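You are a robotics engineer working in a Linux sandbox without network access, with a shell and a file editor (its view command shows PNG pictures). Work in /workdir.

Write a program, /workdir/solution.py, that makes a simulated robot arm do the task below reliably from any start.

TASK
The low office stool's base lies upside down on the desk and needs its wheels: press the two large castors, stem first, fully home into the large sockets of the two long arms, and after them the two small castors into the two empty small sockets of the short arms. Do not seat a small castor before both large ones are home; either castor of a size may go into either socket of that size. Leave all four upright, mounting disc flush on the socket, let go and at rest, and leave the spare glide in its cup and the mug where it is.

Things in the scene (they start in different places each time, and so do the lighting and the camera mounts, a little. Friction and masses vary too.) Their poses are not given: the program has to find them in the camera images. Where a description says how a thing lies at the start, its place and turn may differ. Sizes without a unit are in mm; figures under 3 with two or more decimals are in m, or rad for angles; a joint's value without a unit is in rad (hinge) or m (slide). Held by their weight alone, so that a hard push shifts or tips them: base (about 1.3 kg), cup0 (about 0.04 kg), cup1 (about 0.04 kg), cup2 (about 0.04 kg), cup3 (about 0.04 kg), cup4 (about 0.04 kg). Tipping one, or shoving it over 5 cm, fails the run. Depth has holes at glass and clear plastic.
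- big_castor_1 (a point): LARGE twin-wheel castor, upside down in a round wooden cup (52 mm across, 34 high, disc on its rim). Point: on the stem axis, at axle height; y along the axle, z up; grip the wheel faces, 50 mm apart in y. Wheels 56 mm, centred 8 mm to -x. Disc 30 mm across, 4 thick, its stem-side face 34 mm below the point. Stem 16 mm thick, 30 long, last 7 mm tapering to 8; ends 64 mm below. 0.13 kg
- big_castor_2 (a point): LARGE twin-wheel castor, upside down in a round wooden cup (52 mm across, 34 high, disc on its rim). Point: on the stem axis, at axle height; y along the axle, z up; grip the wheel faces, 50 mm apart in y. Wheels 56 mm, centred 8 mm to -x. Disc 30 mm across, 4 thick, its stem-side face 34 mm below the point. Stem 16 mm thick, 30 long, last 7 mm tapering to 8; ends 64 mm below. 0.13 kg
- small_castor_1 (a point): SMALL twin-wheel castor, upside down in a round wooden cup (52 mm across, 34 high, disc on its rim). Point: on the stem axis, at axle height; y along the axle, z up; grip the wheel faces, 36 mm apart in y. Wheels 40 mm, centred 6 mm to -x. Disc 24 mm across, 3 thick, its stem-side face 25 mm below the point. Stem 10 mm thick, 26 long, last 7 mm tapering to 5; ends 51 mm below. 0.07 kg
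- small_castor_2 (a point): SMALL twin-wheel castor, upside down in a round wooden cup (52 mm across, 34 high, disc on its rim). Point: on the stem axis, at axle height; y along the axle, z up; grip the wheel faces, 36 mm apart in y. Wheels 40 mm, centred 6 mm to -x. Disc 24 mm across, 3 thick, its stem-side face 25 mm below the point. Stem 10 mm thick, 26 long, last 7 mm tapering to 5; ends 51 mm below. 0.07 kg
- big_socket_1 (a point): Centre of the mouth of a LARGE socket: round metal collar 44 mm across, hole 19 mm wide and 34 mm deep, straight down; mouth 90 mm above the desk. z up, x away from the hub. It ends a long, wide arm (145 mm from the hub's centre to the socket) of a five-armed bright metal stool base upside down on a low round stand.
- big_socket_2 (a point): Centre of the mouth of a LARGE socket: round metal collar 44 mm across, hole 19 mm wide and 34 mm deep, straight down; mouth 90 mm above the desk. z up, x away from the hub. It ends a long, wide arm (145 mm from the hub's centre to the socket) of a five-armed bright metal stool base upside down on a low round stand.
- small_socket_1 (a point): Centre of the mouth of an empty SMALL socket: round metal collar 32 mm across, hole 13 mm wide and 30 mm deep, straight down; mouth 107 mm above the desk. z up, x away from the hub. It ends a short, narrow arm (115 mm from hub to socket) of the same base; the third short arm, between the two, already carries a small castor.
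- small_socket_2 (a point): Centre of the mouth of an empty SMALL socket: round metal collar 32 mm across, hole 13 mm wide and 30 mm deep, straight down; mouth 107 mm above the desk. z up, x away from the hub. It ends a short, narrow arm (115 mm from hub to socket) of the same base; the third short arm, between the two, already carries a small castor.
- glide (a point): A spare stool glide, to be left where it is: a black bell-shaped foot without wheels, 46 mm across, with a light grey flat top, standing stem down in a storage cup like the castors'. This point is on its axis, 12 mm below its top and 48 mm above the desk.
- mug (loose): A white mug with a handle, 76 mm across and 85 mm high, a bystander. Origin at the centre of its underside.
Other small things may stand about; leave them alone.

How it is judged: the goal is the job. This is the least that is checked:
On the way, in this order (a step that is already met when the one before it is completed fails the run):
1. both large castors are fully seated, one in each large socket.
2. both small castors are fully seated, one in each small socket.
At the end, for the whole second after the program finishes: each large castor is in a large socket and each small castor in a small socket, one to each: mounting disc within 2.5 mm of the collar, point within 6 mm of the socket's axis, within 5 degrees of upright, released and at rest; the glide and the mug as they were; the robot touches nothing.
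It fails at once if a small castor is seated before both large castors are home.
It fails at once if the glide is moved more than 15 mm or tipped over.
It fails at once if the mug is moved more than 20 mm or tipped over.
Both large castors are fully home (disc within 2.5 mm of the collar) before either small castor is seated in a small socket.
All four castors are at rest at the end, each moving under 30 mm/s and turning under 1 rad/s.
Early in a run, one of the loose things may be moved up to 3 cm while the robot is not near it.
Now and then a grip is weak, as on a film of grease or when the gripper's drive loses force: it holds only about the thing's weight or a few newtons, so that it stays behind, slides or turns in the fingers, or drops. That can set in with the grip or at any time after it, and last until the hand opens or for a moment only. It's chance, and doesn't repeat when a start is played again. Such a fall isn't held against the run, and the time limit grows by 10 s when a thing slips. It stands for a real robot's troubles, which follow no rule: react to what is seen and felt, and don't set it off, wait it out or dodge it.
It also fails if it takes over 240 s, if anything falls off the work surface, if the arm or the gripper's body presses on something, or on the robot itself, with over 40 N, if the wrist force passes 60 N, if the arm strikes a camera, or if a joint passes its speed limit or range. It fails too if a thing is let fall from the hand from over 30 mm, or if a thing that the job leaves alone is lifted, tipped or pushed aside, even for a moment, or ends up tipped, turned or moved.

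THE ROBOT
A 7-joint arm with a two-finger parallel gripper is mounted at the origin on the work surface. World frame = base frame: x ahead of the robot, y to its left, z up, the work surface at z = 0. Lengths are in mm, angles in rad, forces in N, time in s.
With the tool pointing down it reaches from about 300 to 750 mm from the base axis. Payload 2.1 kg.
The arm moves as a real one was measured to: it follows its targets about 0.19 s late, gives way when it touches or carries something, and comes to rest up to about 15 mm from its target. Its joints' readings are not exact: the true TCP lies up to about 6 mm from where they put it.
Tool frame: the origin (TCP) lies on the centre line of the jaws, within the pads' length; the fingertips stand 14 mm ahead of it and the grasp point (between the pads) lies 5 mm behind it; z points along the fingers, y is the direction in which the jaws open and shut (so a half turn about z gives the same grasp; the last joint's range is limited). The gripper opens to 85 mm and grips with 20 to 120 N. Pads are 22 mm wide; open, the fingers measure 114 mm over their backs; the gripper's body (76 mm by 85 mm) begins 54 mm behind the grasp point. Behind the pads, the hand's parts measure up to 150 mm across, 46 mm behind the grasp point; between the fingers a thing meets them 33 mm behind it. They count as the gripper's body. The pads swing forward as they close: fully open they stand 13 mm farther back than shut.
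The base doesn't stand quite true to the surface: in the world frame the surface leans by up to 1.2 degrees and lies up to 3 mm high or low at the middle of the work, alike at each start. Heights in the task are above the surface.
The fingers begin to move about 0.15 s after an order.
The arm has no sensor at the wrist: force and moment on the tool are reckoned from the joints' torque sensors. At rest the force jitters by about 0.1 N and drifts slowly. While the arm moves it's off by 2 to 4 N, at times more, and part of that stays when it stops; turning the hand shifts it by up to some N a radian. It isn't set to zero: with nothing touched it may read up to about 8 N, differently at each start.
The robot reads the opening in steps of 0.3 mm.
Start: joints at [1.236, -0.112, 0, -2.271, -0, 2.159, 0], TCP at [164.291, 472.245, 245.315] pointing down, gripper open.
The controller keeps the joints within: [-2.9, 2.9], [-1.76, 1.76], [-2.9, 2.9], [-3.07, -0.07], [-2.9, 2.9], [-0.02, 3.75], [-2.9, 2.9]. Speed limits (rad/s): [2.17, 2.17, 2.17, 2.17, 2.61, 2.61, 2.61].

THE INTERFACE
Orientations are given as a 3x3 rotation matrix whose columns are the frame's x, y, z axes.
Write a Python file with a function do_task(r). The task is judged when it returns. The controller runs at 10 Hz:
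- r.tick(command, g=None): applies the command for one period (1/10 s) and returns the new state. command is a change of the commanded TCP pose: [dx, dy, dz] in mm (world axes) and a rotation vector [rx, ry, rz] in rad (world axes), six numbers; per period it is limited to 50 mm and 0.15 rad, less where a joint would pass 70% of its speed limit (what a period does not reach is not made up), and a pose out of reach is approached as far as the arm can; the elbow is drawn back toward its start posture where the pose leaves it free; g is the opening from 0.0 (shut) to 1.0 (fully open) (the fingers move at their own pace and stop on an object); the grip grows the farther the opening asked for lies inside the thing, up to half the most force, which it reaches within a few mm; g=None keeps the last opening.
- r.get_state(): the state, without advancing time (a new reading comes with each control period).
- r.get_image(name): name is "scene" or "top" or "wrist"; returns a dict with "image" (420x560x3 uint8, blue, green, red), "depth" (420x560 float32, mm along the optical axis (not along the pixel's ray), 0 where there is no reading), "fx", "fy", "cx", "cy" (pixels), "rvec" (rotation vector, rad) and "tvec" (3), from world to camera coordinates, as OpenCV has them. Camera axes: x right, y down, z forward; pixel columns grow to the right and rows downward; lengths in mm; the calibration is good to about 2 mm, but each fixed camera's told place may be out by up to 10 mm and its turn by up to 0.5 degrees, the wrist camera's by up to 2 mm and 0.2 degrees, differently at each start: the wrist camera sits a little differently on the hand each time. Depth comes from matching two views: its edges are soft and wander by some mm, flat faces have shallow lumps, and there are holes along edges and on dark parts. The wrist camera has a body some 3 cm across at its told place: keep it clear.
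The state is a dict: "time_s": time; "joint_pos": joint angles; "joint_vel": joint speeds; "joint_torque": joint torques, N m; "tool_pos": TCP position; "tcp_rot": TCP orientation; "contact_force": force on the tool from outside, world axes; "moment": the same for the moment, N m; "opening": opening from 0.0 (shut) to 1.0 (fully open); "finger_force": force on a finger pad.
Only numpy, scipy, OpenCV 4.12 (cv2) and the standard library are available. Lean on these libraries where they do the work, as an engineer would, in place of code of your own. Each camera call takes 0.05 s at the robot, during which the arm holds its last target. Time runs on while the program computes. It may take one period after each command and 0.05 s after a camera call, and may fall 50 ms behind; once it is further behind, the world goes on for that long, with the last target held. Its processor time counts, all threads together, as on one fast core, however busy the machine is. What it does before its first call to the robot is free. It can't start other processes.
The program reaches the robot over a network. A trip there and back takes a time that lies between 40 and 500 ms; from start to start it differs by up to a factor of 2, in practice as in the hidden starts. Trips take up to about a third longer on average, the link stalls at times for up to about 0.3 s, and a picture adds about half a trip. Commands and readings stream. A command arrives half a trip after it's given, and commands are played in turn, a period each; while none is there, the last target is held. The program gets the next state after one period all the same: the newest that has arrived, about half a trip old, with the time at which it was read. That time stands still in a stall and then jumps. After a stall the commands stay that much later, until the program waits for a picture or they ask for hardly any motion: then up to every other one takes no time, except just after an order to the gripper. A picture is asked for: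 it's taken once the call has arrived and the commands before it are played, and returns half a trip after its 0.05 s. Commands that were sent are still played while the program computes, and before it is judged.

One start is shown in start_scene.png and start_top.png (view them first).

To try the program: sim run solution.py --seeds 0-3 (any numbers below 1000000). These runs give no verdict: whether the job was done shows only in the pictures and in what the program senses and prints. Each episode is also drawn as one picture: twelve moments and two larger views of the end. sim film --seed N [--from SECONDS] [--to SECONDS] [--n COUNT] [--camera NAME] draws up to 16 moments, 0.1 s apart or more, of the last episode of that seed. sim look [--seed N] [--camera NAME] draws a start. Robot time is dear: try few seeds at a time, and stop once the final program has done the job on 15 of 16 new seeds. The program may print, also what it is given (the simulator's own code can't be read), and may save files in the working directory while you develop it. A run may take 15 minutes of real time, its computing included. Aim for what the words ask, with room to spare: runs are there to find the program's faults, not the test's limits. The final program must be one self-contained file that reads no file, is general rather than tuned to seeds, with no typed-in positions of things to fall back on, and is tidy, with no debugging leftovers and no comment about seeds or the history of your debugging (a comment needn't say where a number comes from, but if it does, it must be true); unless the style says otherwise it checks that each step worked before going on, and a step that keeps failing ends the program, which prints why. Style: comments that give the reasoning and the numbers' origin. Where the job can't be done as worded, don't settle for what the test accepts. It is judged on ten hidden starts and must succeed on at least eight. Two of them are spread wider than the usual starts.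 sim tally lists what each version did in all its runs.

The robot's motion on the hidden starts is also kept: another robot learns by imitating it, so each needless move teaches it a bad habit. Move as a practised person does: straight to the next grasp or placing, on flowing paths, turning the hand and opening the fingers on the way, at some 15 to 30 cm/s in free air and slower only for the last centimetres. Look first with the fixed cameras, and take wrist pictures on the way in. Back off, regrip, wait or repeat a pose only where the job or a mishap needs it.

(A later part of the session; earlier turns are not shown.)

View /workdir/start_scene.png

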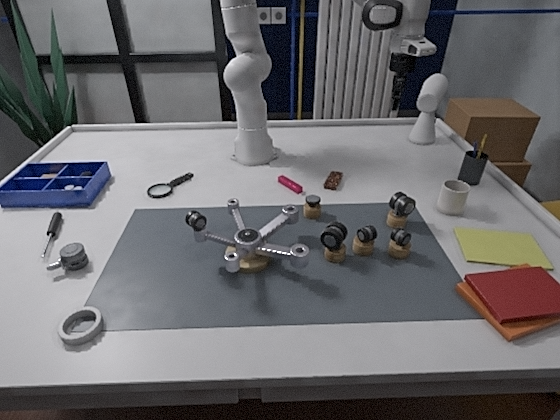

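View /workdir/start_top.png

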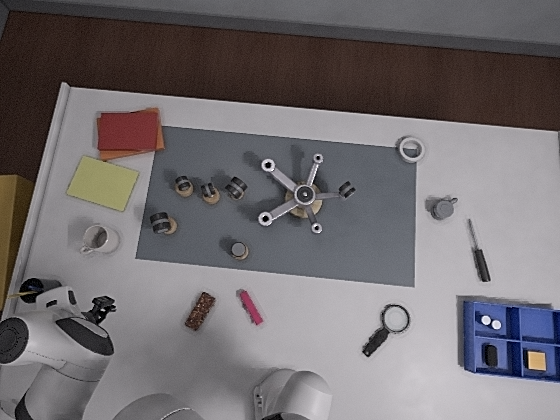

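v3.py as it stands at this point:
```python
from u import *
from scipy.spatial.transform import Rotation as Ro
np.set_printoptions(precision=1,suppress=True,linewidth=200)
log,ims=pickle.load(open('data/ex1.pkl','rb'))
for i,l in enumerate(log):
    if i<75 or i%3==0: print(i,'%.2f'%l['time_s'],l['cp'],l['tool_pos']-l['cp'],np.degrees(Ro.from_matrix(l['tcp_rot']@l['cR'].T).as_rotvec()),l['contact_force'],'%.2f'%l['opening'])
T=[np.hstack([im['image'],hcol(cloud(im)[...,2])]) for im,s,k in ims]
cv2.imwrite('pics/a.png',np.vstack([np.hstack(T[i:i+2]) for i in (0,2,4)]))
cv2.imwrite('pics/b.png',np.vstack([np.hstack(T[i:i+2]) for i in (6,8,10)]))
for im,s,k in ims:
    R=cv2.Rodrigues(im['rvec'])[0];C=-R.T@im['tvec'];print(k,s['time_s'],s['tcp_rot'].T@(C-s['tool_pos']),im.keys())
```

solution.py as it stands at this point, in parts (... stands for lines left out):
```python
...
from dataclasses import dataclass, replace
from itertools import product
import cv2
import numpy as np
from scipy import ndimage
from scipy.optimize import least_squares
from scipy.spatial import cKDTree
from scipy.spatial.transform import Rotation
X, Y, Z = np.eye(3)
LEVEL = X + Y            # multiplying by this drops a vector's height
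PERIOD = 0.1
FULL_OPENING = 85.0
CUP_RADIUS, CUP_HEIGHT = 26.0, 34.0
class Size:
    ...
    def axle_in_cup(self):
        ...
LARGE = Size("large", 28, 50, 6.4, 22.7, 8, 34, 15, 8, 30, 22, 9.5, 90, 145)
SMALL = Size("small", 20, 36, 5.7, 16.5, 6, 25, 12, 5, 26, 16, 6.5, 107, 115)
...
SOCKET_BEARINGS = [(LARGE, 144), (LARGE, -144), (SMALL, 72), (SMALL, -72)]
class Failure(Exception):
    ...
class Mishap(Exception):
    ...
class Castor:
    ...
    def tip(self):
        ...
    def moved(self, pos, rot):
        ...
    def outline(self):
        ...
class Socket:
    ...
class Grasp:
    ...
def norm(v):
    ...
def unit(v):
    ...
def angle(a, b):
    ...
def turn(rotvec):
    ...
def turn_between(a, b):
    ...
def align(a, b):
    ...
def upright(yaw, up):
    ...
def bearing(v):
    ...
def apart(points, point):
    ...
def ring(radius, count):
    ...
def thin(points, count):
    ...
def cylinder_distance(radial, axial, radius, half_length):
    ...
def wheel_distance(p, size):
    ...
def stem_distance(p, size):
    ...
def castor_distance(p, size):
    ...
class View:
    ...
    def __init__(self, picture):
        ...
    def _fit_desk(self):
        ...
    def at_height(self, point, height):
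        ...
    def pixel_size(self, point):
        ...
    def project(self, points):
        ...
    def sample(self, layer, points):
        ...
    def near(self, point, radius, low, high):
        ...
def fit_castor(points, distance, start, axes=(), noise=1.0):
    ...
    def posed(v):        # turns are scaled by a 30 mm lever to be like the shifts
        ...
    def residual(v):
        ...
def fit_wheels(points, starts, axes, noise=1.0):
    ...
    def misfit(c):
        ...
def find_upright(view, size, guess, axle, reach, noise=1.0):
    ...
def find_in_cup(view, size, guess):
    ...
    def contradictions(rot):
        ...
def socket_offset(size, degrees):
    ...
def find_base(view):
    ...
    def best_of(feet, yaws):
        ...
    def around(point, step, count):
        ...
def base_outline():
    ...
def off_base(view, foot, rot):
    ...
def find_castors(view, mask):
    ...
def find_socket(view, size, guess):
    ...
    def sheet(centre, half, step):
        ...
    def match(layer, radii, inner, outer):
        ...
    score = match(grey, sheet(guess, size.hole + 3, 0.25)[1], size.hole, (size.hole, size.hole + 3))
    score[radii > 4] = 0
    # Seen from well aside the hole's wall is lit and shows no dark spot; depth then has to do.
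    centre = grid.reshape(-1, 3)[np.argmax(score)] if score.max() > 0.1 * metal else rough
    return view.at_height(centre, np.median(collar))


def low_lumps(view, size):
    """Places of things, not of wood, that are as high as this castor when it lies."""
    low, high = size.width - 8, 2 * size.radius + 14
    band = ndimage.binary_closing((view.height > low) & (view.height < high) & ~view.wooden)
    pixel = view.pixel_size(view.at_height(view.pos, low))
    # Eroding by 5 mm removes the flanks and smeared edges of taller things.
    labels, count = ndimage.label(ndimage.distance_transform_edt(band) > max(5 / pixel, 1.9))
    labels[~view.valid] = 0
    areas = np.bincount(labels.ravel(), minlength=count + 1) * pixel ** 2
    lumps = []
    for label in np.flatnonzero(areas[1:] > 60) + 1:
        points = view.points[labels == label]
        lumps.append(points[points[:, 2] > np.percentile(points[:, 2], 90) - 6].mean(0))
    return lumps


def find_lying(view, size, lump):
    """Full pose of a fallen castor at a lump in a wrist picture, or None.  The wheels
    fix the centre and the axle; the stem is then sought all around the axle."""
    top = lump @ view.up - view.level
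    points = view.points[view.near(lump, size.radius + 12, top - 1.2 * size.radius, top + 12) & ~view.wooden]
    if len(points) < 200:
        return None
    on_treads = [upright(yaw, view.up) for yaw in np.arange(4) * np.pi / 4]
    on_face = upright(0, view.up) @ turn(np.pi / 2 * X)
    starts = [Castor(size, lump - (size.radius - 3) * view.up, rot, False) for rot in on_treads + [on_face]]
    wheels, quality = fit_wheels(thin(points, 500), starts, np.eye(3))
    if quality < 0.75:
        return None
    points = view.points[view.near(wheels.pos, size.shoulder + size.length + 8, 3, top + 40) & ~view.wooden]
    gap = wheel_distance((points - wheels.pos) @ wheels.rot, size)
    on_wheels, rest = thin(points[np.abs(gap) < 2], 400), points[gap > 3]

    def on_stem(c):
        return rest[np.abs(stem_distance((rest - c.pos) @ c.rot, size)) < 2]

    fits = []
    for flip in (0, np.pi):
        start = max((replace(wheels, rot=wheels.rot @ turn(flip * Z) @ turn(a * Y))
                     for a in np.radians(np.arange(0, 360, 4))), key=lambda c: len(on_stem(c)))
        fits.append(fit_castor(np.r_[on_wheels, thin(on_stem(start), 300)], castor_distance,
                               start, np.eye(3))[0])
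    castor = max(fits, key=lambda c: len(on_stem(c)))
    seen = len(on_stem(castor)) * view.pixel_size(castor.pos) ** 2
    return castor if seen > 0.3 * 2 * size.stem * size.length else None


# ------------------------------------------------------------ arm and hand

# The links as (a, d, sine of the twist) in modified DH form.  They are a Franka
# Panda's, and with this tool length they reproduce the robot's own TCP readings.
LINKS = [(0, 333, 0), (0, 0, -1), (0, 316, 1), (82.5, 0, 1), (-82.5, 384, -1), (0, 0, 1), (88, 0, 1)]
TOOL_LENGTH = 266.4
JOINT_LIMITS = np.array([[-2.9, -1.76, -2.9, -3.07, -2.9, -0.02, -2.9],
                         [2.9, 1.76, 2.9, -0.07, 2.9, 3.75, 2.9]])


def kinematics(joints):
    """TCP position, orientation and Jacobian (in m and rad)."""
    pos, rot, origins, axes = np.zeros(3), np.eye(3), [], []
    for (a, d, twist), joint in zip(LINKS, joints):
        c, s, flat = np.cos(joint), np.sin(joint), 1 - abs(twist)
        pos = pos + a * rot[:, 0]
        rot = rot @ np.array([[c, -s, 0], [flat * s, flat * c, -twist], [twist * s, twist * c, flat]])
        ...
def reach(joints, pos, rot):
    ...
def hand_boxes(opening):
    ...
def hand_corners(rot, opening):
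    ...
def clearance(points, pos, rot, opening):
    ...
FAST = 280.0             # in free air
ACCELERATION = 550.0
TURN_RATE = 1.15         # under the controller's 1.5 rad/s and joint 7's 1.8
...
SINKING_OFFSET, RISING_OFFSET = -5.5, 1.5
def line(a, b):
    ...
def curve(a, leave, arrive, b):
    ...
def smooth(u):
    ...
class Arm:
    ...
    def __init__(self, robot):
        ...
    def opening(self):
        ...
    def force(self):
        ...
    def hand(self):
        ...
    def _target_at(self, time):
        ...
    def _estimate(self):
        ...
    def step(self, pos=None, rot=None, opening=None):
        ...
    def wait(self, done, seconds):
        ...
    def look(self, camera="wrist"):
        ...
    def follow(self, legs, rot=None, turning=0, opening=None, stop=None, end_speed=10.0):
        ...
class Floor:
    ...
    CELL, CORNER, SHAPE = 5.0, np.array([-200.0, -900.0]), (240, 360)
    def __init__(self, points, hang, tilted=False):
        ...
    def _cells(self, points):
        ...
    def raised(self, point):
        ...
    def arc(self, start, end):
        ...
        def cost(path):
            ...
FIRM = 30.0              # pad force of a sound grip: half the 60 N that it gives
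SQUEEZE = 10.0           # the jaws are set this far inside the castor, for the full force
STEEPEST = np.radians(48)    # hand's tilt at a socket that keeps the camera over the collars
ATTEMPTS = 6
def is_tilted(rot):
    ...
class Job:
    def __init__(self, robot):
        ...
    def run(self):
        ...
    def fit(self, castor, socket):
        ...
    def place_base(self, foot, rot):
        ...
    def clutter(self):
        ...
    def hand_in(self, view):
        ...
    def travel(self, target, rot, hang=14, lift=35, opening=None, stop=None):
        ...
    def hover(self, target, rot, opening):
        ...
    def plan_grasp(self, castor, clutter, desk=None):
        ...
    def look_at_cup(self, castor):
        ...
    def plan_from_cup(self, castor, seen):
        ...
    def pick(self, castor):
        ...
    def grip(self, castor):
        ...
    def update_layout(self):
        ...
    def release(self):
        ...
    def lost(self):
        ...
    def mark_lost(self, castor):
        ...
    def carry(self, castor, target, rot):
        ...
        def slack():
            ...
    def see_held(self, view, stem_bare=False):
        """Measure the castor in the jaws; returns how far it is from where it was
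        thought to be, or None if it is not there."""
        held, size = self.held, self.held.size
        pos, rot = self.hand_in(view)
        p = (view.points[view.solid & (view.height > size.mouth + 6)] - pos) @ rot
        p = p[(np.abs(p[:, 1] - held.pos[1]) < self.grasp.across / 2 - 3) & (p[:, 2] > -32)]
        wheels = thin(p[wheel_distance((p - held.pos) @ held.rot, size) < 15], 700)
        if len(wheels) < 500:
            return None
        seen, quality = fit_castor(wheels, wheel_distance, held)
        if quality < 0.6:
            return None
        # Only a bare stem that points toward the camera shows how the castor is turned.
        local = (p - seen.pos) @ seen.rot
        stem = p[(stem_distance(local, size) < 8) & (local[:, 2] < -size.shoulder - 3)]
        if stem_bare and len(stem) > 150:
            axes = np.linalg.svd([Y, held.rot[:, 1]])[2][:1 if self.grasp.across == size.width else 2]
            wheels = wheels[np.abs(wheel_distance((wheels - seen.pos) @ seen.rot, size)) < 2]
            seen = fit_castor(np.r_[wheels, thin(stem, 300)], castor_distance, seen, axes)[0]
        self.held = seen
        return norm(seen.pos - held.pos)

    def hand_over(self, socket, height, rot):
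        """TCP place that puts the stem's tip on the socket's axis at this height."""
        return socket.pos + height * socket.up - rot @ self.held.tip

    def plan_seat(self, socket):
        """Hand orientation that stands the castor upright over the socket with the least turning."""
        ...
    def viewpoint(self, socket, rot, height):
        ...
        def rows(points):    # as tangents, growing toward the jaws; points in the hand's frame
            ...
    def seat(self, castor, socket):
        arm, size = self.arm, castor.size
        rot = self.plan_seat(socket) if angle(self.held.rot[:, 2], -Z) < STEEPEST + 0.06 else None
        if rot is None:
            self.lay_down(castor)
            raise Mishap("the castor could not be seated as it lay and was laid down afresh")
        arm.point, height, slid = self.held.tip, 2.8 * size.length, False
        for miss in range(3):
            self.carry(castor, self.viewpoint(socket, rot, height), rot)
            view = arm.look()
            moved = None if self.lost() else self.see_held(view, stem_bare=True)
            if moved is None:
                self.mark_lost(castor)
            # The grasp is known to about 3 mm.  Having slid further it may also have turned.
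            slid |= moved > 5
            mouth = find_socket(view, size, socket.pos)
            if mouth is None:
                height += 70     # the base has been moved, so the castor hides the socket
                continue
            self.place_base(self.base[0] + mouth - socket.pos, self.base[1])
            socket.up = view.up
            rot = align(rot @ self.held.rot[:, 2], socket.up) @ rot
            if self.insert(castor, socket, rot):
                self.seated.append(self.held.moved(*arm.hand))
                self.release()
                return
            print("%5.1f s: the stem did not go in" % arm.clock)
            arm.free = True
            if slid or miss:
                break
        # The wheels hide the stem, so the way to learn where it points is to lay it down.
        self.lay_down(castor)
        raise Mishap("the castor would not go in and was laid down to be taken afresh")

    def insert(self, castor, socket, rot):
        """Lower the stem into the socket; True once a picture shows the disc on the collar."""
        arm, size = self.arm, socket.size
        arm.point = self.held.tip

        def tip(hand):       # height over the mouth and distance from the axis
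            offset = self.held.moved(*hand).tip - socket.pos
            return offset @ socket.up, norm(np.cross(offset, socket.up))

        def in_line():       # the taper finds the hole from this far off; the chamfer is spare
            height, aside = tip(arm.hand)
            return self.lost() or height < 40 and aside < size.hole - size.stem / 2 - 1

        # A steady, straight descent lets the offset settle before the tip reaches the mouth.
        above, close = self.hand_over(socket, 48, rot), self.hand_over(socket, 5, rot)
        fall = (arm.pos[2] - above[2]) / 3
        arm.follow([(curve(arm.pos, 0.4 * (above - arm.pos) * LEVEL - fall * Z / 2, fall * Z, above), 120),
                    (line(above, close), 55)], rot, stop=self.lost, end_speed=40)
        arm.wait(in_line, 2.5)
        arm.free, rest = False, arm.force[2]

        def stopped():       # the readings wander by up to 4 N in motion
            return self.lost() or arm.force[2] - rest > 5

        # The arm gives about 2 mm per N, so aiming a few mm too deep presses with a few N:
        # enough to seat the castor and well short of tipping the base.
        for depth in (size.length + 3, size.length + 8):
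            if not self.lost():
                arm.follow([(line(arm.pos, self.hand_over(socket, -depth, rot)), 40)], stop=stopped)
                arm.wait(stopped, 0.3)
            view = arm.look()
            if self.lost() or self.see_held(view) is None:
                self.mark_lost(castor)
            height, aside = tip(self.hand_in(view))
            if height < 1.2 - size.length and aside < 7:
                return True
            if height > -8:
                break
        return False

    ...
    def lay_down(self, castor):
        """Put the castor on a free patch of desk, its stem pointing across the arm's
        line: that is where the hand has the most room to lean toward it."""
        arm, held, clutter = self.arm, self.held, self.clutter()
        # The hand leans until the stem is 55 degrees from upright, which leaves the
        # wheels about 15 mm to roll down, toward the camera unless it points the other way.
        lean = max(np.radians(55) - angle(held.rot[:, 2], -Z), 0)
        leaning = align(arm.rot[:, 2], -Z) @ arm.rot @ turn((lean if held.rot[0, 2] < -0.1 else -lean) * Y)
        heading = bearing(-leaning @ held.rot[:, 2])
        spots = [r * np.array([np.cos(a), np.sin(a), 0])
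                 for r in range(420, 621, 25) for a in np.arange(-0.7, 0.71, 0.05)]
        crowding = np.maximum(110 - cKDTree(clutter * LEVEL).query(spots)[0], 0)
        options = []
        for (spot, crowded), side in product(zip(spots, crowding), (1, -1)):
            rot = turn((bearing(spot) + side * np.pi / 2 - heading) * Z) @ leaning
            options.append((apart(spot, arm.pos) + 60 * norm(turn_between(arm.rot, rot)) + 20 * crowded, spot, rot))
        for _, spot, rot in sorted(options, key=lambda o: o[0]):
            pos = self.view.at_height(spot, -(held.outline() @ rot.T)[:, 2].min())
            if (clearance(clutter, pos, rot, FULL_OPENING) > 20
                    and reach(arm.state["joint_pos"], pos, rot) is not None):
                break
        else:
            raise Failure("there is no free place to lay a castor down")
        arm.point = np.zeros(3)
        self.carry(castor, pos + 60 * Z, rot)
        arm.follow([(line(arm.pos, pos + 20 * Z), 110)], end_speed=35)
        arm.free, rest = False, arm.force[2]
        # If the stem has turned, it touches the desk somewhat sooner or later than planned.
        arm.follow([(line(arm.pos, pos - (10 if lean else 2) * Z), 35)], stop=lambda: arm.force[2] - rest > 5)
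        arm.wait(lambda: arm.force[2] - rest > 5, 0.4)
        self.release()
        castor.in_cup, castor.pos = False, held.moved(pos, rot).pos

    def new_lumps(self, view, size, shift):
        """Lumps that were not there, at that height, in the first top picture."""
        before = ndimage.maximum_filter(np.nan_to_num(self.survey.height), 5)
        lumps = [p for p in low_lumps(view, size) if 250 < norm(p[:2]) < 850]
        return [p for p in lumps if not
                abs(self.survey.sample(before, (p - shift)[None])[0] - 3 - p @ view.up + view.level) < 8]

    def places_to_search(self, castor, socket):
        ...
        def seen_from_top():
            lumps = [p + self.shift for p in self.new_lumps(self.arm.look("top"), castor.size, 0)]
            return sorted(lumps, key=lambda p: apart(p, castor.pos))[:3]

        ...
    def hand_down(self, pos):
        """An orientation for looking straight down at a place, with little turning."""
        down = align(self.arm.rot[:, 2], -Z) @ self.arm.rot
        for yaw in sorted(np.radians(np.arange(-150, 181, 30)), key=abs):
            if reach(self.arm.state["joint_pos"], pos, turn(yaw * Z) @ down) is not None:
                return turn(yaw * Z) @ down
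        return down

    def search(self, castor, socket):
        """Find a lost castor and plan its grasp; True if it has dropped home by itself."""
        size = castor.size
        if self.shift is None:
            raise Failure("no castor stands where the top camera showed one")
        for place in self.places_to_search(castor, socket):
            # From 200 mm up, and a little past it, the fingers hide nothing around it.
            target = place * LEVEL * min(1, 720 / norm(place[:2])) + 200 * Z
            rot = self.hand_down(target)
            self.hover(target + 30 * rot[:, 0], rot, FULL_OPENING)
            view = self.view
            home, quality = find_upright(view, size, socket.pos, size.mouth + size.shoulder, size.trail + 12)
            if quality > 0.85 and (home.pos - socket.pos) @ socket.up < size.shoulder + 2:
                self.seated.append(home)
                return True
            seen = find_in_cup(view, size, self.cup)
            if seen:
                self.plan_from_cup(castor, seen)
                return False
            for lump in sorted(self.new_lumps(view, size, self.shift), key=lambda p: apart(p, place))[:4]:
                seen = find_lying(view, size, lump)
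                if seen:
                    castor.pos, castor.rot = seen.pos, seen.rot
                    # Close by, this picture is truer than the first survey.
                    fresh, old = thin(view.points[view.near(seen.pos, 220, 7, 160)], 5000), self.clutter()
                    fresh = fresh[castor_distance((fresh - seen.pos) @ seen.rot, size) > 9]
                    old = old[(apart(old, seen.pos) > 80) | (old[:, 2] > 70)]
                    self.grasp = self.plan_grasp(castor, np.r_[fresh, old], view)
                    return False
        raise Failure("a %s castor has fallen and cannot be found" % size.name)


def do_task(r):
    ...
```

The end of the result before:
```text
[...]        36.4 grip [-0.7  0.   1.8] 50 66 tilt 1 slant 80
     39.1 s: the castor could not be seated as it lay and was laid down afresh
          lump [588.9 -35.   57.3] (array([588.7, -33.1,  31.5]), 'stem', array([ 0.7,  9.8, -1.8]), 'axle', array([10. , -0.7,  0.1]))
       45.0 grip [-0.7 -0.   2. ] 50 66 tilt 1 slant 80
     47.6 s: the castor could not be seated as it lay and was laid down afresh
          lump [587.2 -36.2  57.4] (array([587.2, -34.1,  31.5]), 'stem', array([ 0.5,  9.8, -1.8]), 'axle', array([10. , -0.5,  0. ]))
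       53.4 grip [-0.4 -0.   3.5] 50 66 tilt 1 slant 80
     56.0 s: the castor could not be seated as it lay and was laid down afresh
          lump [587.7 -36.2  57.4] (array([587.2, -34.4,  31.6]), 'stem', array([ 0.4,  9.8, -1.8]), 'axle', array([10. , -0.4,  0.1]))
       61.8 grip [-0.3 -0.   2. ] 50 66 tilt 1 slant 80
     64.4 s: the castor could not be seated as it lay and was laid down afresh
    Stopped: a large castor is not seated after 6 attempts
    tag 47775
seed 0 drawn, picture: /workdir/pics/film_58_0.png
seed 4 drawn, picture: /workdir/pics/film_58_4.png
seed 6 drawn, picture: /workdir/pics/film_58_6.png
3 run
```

```bash
cd /workdir; cat > t6.py <<'E'
import solution
from solution import *
import pickle
np.set_printoptions(precision=1,suppress=True,linewidth=200)
s=open('solution.py').read().replace("    if quality < 0.75:","    print('  q',quality,len(points))\n    if quality < 0.75:").replace("    return castor if seen >","    print('  stem',seen,[len(on_stem(c)) for c in fits])\n    return castor if seen >");exec(s)
T=[]
for tag,size,pl in (('78351',LARGE,(620,-38)),('78351',SMALL,(524,250)),('41927',LARGE,(368,-258))):
    log,ims=pickle.load(open(f'data/run_{tag}.pkl','rb'));n=0
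    for k,(nm,im,i,st) in enumerate(ims):
        if nm!='wrist' or st['opening']<.95 or k<2: continue
        v=View(im);L=[p for p in low_lumps(v,size) if apart(p,pl)<30]
        if L and n<3:
            n+=1;print(tag,k,st['time_s'],L[0]);c=find_lying(v,size,L[0]);T.append(im['image'])
T+= [T[0]*0]*(9-len(T))
cv2.imwrite('pics/a.png',np.vstack([np.hstack(T[i:i+3]) for i in (0,3,6)]))
E
python3 t6.py
```

View /workdir/pics/a.png

```text
78351 5 10.75 [614.1 -41.6  57.1]
  q 0.708 1209
78351 6 12.9583 [631.8 -30.9  57.6]
  q 0.998 3432
  stem 8.974042432355043 [14, 14]
78351 8 19.2333 [631.8 -38.9  57.4]
  q 0.888 3341
  stem 541.211816082394 [650, 502]
78351 28 125.725 [524.4 253.9  36.7]
  q 0.74 1898
78351 29 127.825 [524.7 249.1  35.7]
  q 0.848 1663
  stem 217.94500997471783 [233, 251]
41927 6 11.9667 [ 369.1 -257.    57.2]
  q 0.986 5213
  stem 26.470312980958607 [37, 37]
41927 7 13.7333 [ 368.  -260.4   57. ]
  q 0.942 4139
  stem 437.5274360734067 [509, 400]
41927 9 22.8917 [ 349.4 -269.8   57.8]
  q 0.892 3830
  stem 482.5977136158523 [653, 523]
```

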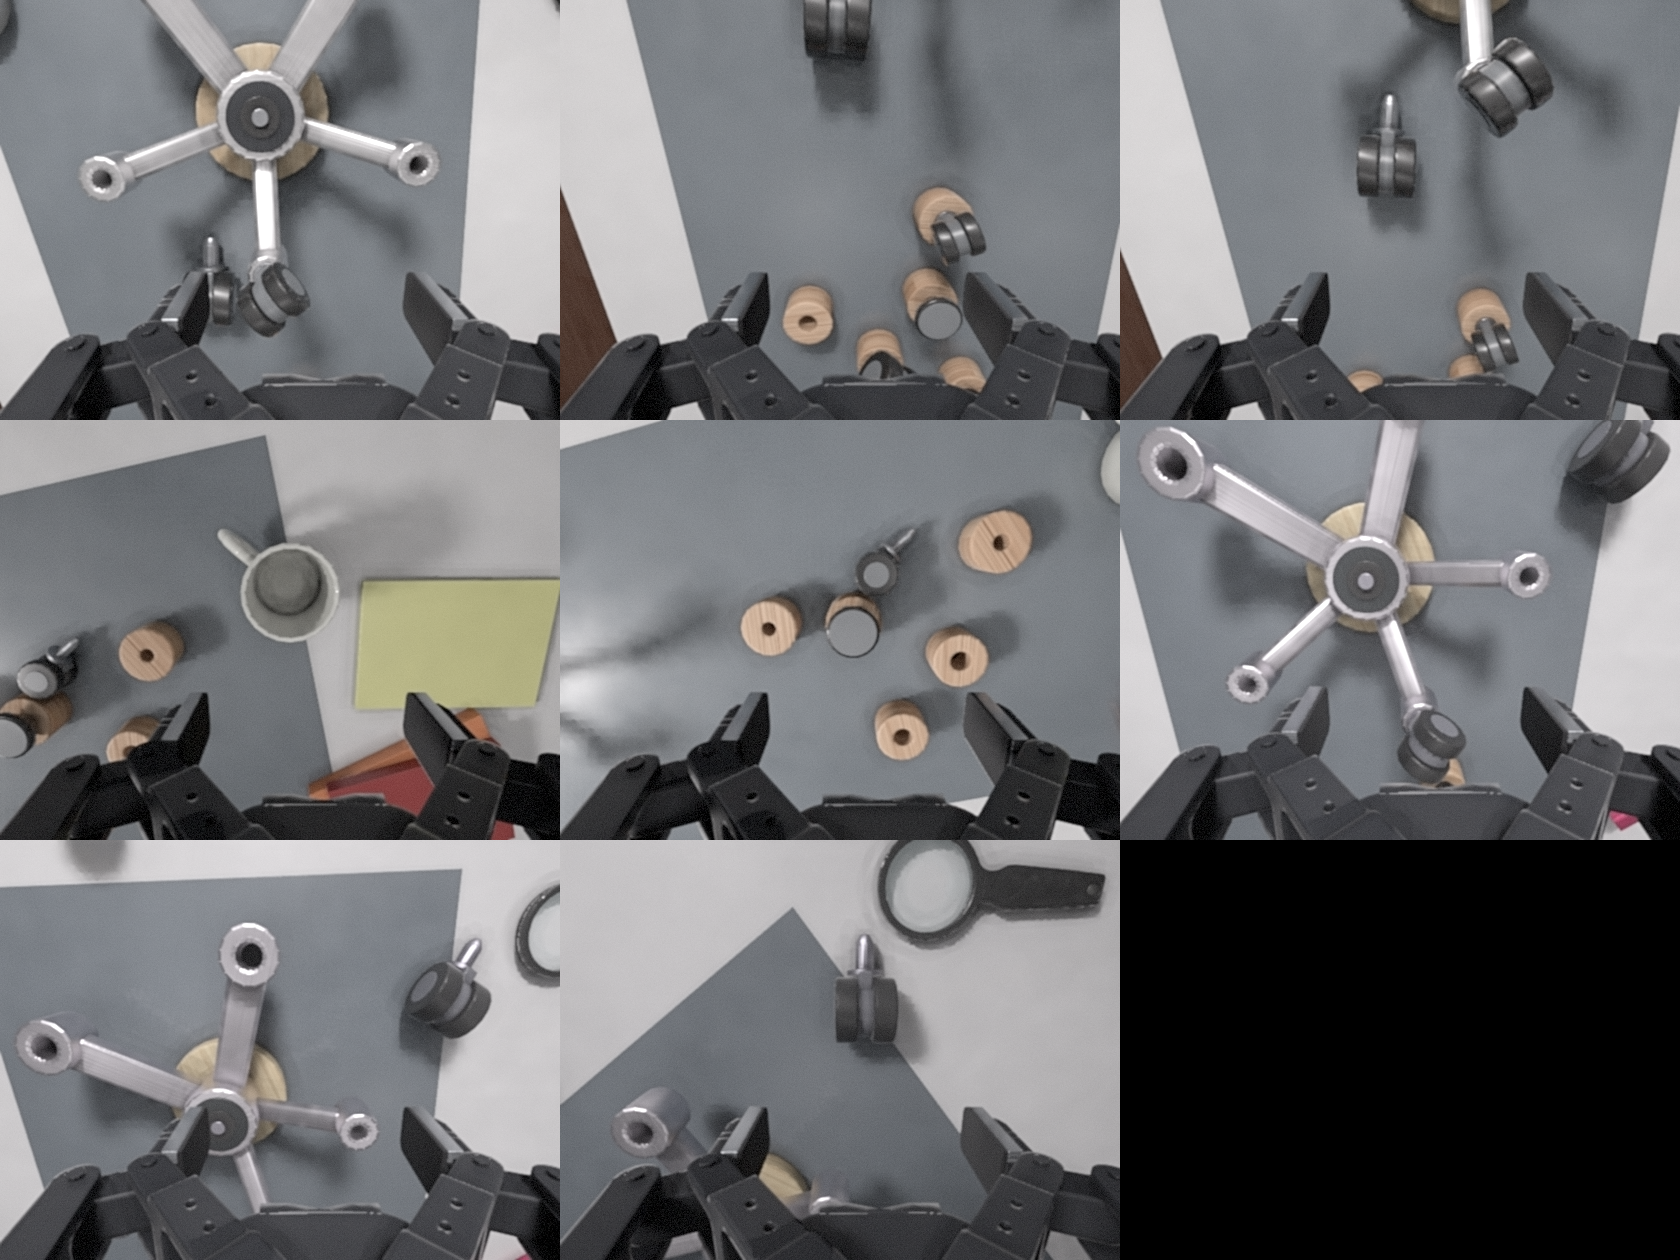

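```bash
cd /workdir; cat > ed.py <<'E'
s=open('solution.py').read()
def rep(a,b):
    global s
    assert s.count(a)==1,(s.count(a),a); s=s.replace(a,b)
def between(a,b,new):
    global s
    i=s.index(a);j=s.index(b,i);s=s[:i]+new+s[j:]
def save(): open('solution.py','w').write(s)
E
python3 - <<'E'
import ed
from ed import *
between('''def low_lumps''','''# ------------------------------------------------------------ arm''','''def low_lumps(view, size):
    """Places of darkish things, not of wood, that are as high as this castor when it lies."""
    low, high = size.width - 8, 2 * size.radius + 14
    band = ndimage.binary_closing((view.height > low) & (view.height < high) & ~view.wooden)
    pixel = view.pixel_size(view.at_height(view.pos, low))
    # Eroding by 5 mm removes the flanks and smeared edges of taller things.
    labels, count = ndimage.label(ndimage.distance_transform_edt(band) > max(5 / pixel, 1.9))
    labels[~view.valid] = 0
    desk_grey = np.median(view.grey[np.abs(view.height) < 5])
    lumps = []
    for label in np.flatnonzero(np.bincount(labels.ravel())[1:] * pixel ** 2 > 60) + 1:
        blob = labels == label
        top = np.percentile(view.height[blob], 90)
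        if top < high - 5 and np.percentile(view.grey[blob], 15) < 0.85 * desk_grey:
            lumps.append(view.points[blob & (view.height > top - 6)].mean(0))
    return lumps


def find_stem(view, wheels, points):
    """Full pose of a castor whose wheels are known, or None if its stem is not among
    the points.  The stem is sought all round the axle, trailing to either side."""
    size = wheels.size
    points = points[np.linalg.norm(points - wheels.pos, axis=1) < size.shoulder + size.length + 8]
    gap = wheel_distance((points - wheels.pos) @ wheels.rot, size)
    on_wheels, rest = thin(points[np.abs(gap) < 2], 400), points[gap > 3]
    least = 0.3 * 2 * size.stem * size.length / (norm(wheels.pos - view.pos) / view.focal[0]) ** 2
    if np.count_nonzero(gap > size.shoulder - size.radius + 3) < least:
        return None

    def nearness(c, among, noise):
        return np.exp(-0.5 * (stem_distance((among - c.pos) @ c.rot, size) / noise) ** 2)

    fits, sample = [], thin(rest, 500)
    for flip in (0, np.pi):
        start = max((replace(wheels, rot=wheels.rot @ turn(flip * Z) @ turn(a * Y))
                     for a in np.radians(np.arange(0, 360, 4))), key=lambda c: nearness(c, sample, 1.5).sum())
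        on_stem = sample[nearness(start, sample, 1.5) > 0.1]
        fits.append(fit_castor(np.r_[on_wheels, on_stem], castor_distance, start, np.eye(3))[0])
    castor = max(fits, key=lambda c: nearness(c, rest, 0.7).sum())
    beyond_disc = rest[(castor.pos - rest) @ castor.rot[:, 2] > size.shoulder + 2]
    return castor if nearness(castor, beyond_disc, 1.5).sum() > least else None


def find_lying(view, size, lump):
    """A fallen castor at a lump in a wrist picture, or None."""
    top = lump @ view.up - view.level
    points = view.points[view.near(lump, size.radius + 9, top - 1.2 * size.radius, top + 12) & ~view.wooden]
    if len(points) < 200:
        return None
    on_treads = [upright(yaw, view.up) for yaw in np.arange(4) * np.pi / 4]
    on_face = upright(0, view.up) @ turn(np.pi / 2 * X)
    starts = [Castor(size, lump - (size.radius - 3) * view.up, rot, False) for rot in on_treads + [on_face]]
    wheels, quality = fit_wheels(thin(points, 500), starts, np.eye(3))
    if quality < 0.7:
        return None
    return find_stem(view, wheels, view.points[view.near(lump, 100, 3, top + 40) & ~view.wooden])


''')
between('''        # Only a bare stem''','''    def hand_over''','''        # Only a bare stem that points toward the camera shows how the castor is turned.
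        whole = find_stem(view, seen.moved(pos, rot), pos + p @ rot.T) if stem_bare else None
        self.held = whole.moved(-pos @ rot, rot.T) if whole else seen
        self.stem_seen = whole is not None
        return norm(seen.pos - held.pos)

''')
rep("slid |= moved > 5","slid |= moved > 5 and not self.stem_seen")
rep('''(line(above, close), 55)]''','''(line(above, close), 30 if is_tilted(rot) else 55)]''')
rep('''        # A steady, straight descent lets the offset settle before the tip reaches the mouth.
''','''        # A steady, straight descent lets the offset settle before the tip reaches the mouth.
        # With the hand tilted the offset is a new one and takes longer to learn.
''')
between('''        spots = [r * np.array''','''        arm.point = np.zeros(3)
        self.carry(castor, pos + 60''','''        spots = [r * np.array([np.cos(a), np.sin(a), 0])
                 for r in range(400, 641, 20) for a in np.arange(-0.8, 0.81, 0.04)]
        room, options = cKDTree(clutter * LEVEL), []
        for spot, side in product(spots, (1, -1)):
            yaw = bearing(spot) + side * np.pi / 2
            # Room is wanted for the wheels, the stem and, behind them, the leaning hand.
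            gaps = room.query(spot + np.outer([0, 45, -50], upright(yaw, Z)[:, 0]))[0]
            if gaps[:2].min() > 45:
                rot = turn((yaw - heading) * Z) @ leaning
                crowding = np.maximum([90, 60, 70] - gaps, 0).sum()
                options.append((apart(spot, arm.pos) + 60 * norm(turn_between(arm.rot, rot)) + 8 * crowding,
                                spot, yaw, rot))
        for _, spot, yaw, rot in sorted(options, key=lambda o: o[0]):
            pos = self.view.at_height(spot, -(held.outline() @ rot.T)[:, 2].min())
            again = (self.view.at_height(spot, held.size.radius),
                     upright(yaw, Z) @ turn(np.pi * Y) @ turn(-np.radians(50) * Y))
            joints = None
            if min(clearance(clutter, pos, rot, FULL_OPENING), clearance(clutter, *again, FULL_OPENING) - 10) > 15:
                joints = reach(arm.state["joint_pos"], pos, rot)
            if joints is not None and reach(joints, *again) is not None:
                break
        else:
            raise Failure("there is no free place to lay a castor down")
''')
rep('''        return [p for p in lumps if not
                abs(self.survey.sample(before, (p - shift)[None])[0] - 3 - p @ view.up + view.level) < 8]
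''','''        then = [self.survey.sample(before, (p - shift)[None])[0] - 3 for p in lumps]     # less the noise's peaks
        return [p for p, height in zip(lumps, then) if not abs(p @ view.up - view.level - height) < 8]
''')
rep('''            return sorted(lumps, key=lambda p: apart(p, castor.pos))[:3]
''','''            base = self.base[0] + base_outline() @ self.base[1].T      # its smeared edges make lumps too
            return sorted(lumps, key=lambda p: apart(p, castor.pos) + 300 * (apart(base, p).min() < 20))[:3]
''')
between('''        for place in self.places_to_search(castor, socket):''','''        raise Failure("a %s castor has fallen''','''        for place in self.places_to_search(castor, socket):
            for _ in range(2):
                # From 200 mm up, and a little past it, the fingers hide nothing around it.
                target = place * LEVEL * min(1, 720 / norm(place[:2])) + 200 * Z
                rot = self.hand_down(target)
                self.hover(target + 30 * rot[:, 0], rot, FULL_OPENING)
                home, quality = find_upright(self.view, size, socket.pos, size.mouth + size.shoulder,
                                             size.trail + 12)
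                if quality > 0.85 and (home.pos - socket.pos) @ socket.up < size.shoulder + 2:
                    self.seated.append(home)
                    return True
                seen = find_in_cup(self.view, size, self.cup)
                if seen:
                    self.plan_from_cup(castor, seen)
                    return False
                lumps = sorted(self.new_lumps(self.view, size, self.shift), key=lambda p: apart(p, place))
                for lump in lumps[:4]:
                    seen = find_lying(self.view, size, lump)
                    if seen:
                        self.plan_from_desk(castor, seen)
                        return False
                # A lump off to the side may be partly hidden: it gets one look from above.
                aside = [lump for lump in lumps if apart(lump, place) > 30]
                if not aside:
                    break
                place = aside[0]
''')
rep('''    def search(self''','''    def plan_from_desk(self, castor, seen):
        castor.pos, castor.rot, view = seen.pos, seen.rot, self.view
        # Close by, this picture is truer than the first survey.
        fresh, old = thin(view.points[view.near(seen.pos, 220, 7, 160)], 5000), self.clutter()
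        fresh = fresh[castor_distance((fresh - seen.pos) @ seen.rot, seen.size) > 9]
        old = old[(apart(old, seen.pos) > 80) | (old[:, 2] > 70)]
        self.grasp = self.plan_grasp(castor, np.r_[fresh, old], view)

    def search(self''')
save()
E
cat > t6.py <<'E'
from solution import *
import pickle,time
np.set_printoptions(precision=2,suppress=True,linewidth=200)
s=open('solution.py').read().replace("    beyond_disc =","    print('  hand',[round(nearness(c,rest,.7).sum()) for c in fits],round(least))\n    beyond_disc =");exec(s)
for tag in ('78351','41927','47775'):
    log,ims=pickle.load(open(f'data/run_{tag}.pkl','rb'))
    for k,(nm,im,i,st) in enumerate(ims):
        if k<3 or (nm=='wrist' and st['opening']<.95): continue
        v=View(im)
        for size in (LARGE,SMALL) if tag=='78351' else (LARGE,):
          if tag=='78351' and (size is LARGE)!=(st['time_s']<65): continue
          L=low_lumps(v,size);print(tag,k,nm,round(st['time_s']),[p.round().tolist() for p in L if 250<norm(p[:2])<850])
          if nm=='wrist':
            for p in L:
                t=time.time();c=find_lying(v,size,p)
                if c: print('    ->',c.pos,c.rot[:,2],time.time()-t)
E
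python3 t6.py; python3 -c "
from solution import *
print((upright(0,Z)@turn(np.pi*Y)@turn(-np.radians(50)*Y)).round(2))"
```

```text
78351 3 top 6 [[624.0, -455.0, 57.0], [250.0, -519.0, 62.0], [232.0, 721.0, 59.0], [157.0, -517.0, 62.0]]
78351 4 top 9 [[622.0, -455.0, 58.0], [255.0, -520.0, 62.0], [227.0, 720.0, 59.0], [153.0, -517.0, 63.0], [206.0, 772.0, 55.0]]
78351 5 wrist 11 [[614.0, -41.0, 57.0]]
78351 6 wrist 13 [[632.0, -31.0, 58.0]]
78351 7 top 16 [[629.0, -34.0, 57.0], [556.0, 230.0, 63.0]]
78351 8 wrist 19 [[632.0, -39.0, 57.0], [546.0, 130.0, 63.0]]
  hand [427, 240] 169
    -> [631.65 -37.66  31.41] [0.13 0.98 0.14] 0.054068565368652344
  hand [29, 32] 112
78351 9 top 24 [[613.0, -17.0, 64.0], [623.0, -452.0, 58.0], [254.0, -520.0, 62.0], [232.0, 722.0, 59.0], [160.0, -519.0, 63.0], [205.0, 765.0, 59.0]]
78351 13 top 45 [[623.0, -455.0, 57.0], [590.0, -199.0, 68.0], [554.0, 232.0, 61.0], [523.0, 56.0, 52.0], [308.0, -518.0, 63.0], [250.0, -519.0, 62.0], [232.0, 722.0, 60.0], [157.0, -518.0, 63.0], [205.0, 766.0, 60.0]]
78351 14 wrist 47 [[523.0, 53.0, 52.0]]
  hand [216, 272] 166
    -> [522.54  54.23  26.95] [-0.48 -0.87  0.02] 0.054312705993652344
78351 19 top 73 [[552.0, 209.0, 46.0], [480.0, 468.0, 40.0], [217.0, -657.0, 55.0], [239.0, 724.0, 42.0], [248.0, 776.0, 35.0], [173.0, -582.0, 44.0], [210.0, 780.0, 38.0]]
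78351 20 wrist 75 []
78351 21 wrist 78 [[618.0, -117.0, 41.0]]
  hand [184, 252] 90
    -> [ 619.15 -117.26   22.53] [-0.56 -0.82  0.11] 0.05873727798461914
78351 22 wrist 92 [[447.0, -5.0, 40.0], [538.0, -190.0, 51.0]]
  hand [176, 260] 98
    -> [446.62  -6.84  21.76] [-0.08 -0.99  0.11] 0.05092144012451172
78351 23 wrist 100 [[444.0, 2.0, 40.0]]
  hand [177, 274] 97
    -> [444.48   0.51  21.95] [ 0.01 -0.99  0.11] 0.053468942642211914
78351 27 top 123 [[504.0, 530.0, 45.0], [228.0, -657.0, 56.0], [236.0, 724.0, 42.0], [175.0, -582.0, 45.0], [212.0, 776.0, 42.0], [126.0, -574.0, 54.0], [123.0, -693.0, 55.0]]
78351 28 wrist 126 [[524.0, 254.0, 37.0]]
  hand [169, 173] 50
    -> [522.29 252.3   18.56] [ 0.48 -0.88  0.04] 0.05902528762817383
78351 29 wrist 128 [[525.0, 249.0, 36.0]]
  hand [141, 148] 86
    -> [522.84 248.67  17.45] [ 0.38 -0.92  0.04] 0.05944371223449707
78351 30 wrist 138 [[424.0, 263.0, 36.0]]
  hand [156, 152] 94
    -> [420.63 261.49  17.85] [ 0.81 -0.58  0.04] 0.06951904296875
78351 31 wrist 146 [[425.0, 251.0, 36.0]]
  hand [128, 131] 92
    -> [424.61 252.67  17.78] [ 0.25 -0.97  0.03] 0.05771899223327637
41927 3 top 6 [[633.0, 317.0, 49.0], [653.0, -439.0, 46.0], [219.0, 716.0, 47.0], [276.0, -517.0, 51.0], [299.0, -655.0, 50.0], [216.0, -521.0, 53.0], [193.0, -516.0, 52.0], [125.0, -520.0, 54.0], [-112.0, 697.0, 47.0]]
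41927 5 top 10 [[633.0, 322.0, 47.0], [562.0, 236.0, 51.0], [471.0, 82.0, 56.0], [220.0, 718.0, 48.0], [281.0, -516.0, 51.0], [190.0, -518.0, 52.0], [130.0, -519.0, 52.0], [-113.0, 695.0, 50.0]]
41927 6 wrist 12 [[369.0, -257.0, 57.0]]
41927 7 wrist 14 [[368.0, -260.0, 57.0]]
  hand [321, 219] 133
    -> [ 364.1  -258.98   31.02] [0.52 0.84 0.15] 0.057454824447631836
41927 8 top 18 [[632.0, 320.0, 49.0], [651.0, -440.0, 46.0], [295.0, -518.0, 51.0], [180.0, -517.0, 52.0], [122.0, -518.0, 51.0], [121.0, -653.0, 54.0], [-111.0, 696.0, 49.0]]
41927 9 wrist 23 [[349.0, -270.0, 58.0]]
  hand [438, 271] 191
    -> [ 350.51 -268.15   31.89] [0.59 0.79 0.15] 0.052603960037231445
41927 10 top 26 [[633.0, 320.0, 50.0], [652.0, -439.0, 47.0], [220.0, 719.0, 49.0], [284.0, -518.0, 49.0], [218.0, -524.0, 53.0], [189.0, -519.0, 52.0], [126.0, -518.0, 52.0], [-111.0, 697.0, 47.0]]
41927 11 wrist 33 [[348.0, -269.0, 58.0], [615.0, -196.0, 66.0]]
  hand [454, 271] 189
    -> [ 349.11 -268.15   31.72] [0.61 0.78 0.15] 0.057794809341430664
41927 12 top 36 [[633.0, 320.0, 48.0], [650.0, -439.0, 47.0], [579.0, 237.0, 51.0], [225.0, 719.0, 48.0], [297.0, -653.0, 51.0], [221.0, -521.0, 53.0], [186.0, -517.0, 50.0], [-110.0, 700.0, 45.0]]
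41927 13 wrist 43 [[347.0, -270.0, 58.0], [613.0, -199.0, 65.0]]
  hand [453, 269] 188
    -> [ 348.35 -268.27   31.76] [0.61 0.78 0.15] 0.04970574378967285
41927 14 top 46 [[632.0, 319.0, 47.0], [650.0, -439.0, 45.0], [225.0, 720.0, 49.0], [281.0, -517.0, 50.0], [214.0, -522.0, 52.0], [-111.0, 701.0, 46.0]]
41927 15 wrist 51 [[348.0, -271.0, 58.0], [612.0, -199.0, 65.0]]
  hand [432, 280] 188
    -> [ 348.41 -269.21   31.72] [0.6  0.78 0.15] 0.06087660789489746
41927 16 top 54 [[635.0, 317.0, 49.0], [650.0, -434.0, 49.0], [598.0, -135.0, 58.0], [223.0, 719.0, 49.0], [233.0, -522.0, 52.0], [188.0, -518.0, 52.0], [124.0, -518.0, 53.0], [-111.0, 696.0, 48.0]]
47775 3 top 5 [[696.0, 218.0, 56.0], [629.0, 112.0, 63.0], [580.0, 235.0, 55.0], [292.0, -521.0, 65.0], [237.0, 774.0, 49.0], [221.0, 716.0, 51.0], [183.0, 764.0, 52.0], [219.0, -663.0, 61.0], [188.0, -525.0, 62.0], [145.0, -530.0, 62.0]]
47775 4 top 10 [[693.0, 217.0, 55.0], [584.0, 26.0, 55.0], [295.0, -521.0, 64.0], [239.0, 764.0, 50.0], [214.0, 717.0, 50.0], [206.0, -526.0, 62.0], [131.0, -656.0, 65.0]]
47775 5 wrist 11 []
47775 6 wrist 13 []
47775 7 top 17 [[696.0, 217.0, 56.0], [624.0, 105.0, 61.0], [585.0, 28.0, 54.0], [296.0, -523.0, 64.0], [236.0, 773.0, 46.0], [221.0, 717.0, 51.0], [136.0, -531.0, 65.0]]
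47775 8 wrist 20 []
47775 9 wrist 21 []
47775 10 wrist 24 [[598.0, 30.0, 57.0], [605.0, 231.0, 63.0]]
  hand [114, 165] 168
    -> [597.85  31.69  31.11] [-0.57 -0.81  0.17] 0.052135467529296875
47775 11 top 27 [[696.0, 218.0, 57.0], [295.0, -521.0, 67.0], [222.0, 717.0, 50.0], [203.0, -525.0, 62.0], [217.0, -661.0, 62.0], [131.0, -660.0, 64.0]]
47775 12 wrist 33 [[591.0, -29.0, 57.0]]
  hand [127, 150] 185
    -> [591.41 -26.72  31.55] [-0.07 -0.98  0.18] 0.04839658737182617
47775 13 top 36 [[693.0, 219.0, 56.0], [621.0, 111.0, 62.0], [290.0, -522.0, 63.0], [210.0, 715.0, 49.0], [222.0, -659.0, 64.0]]
47775 14 wrist 41 [[589.0, -35.0, 57.0]]
  hand [144, 231] 186
    -> [588.57 -32.99  31.51] [-0.08 -0.98  0.18] 0.04823112487792969
47775 15 top 45 [[692.0, 217.0, 56.0], [626.0, 115.0, 59.0], [496.0, 469.0, 56.0], [296.0, -521.0, 66.0], [237.0, 771.0, 49.0], [222.0, 712.0, 50.0], [208.0, -526.0, 62.0]]
47775 16 wrist 49 [[587.0, -36.0, 57.0]]
  hand [103, 211] 185
    -> [587.25 -34.    31.55] [-0.04 -0.98  0.18] 0.05508279800415039
47775 17 top 53 [[696.0, 216.0, 57.0], [290.0, -521.0, 65.0], [244.0, 766.0, 54.0], [219.0, 714.0, 50.0], [258.0, -524.0, 63.0], [219.0, -660.0, 61.0], [196.0, -525.0, 63.0], [133.0, -656.0, 64.0]]
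47775 18 wrist 58 [[588.0, -36.0, 57.0]]
  hand [107, 178] 187
    -> [587.17 -34.36  31.57] [-0.04 -0.98  0.18] 0.045967817306518555
47775 19 top 61 [[693.0, 219.0, 58.0], [622.0, 102.0, 57.0], [294.0, -521.0, 66.0], [219.0, 716.0, 47.0], [209.0, -525.0, 63.0], [146.0, -529.0, 63.0], [137.0, -658.0, 64.0]]
[[-0.64  0.    0.77]
 [ 0.    1.    0.  ]
 [-0.77  0.   -0.64]]
```

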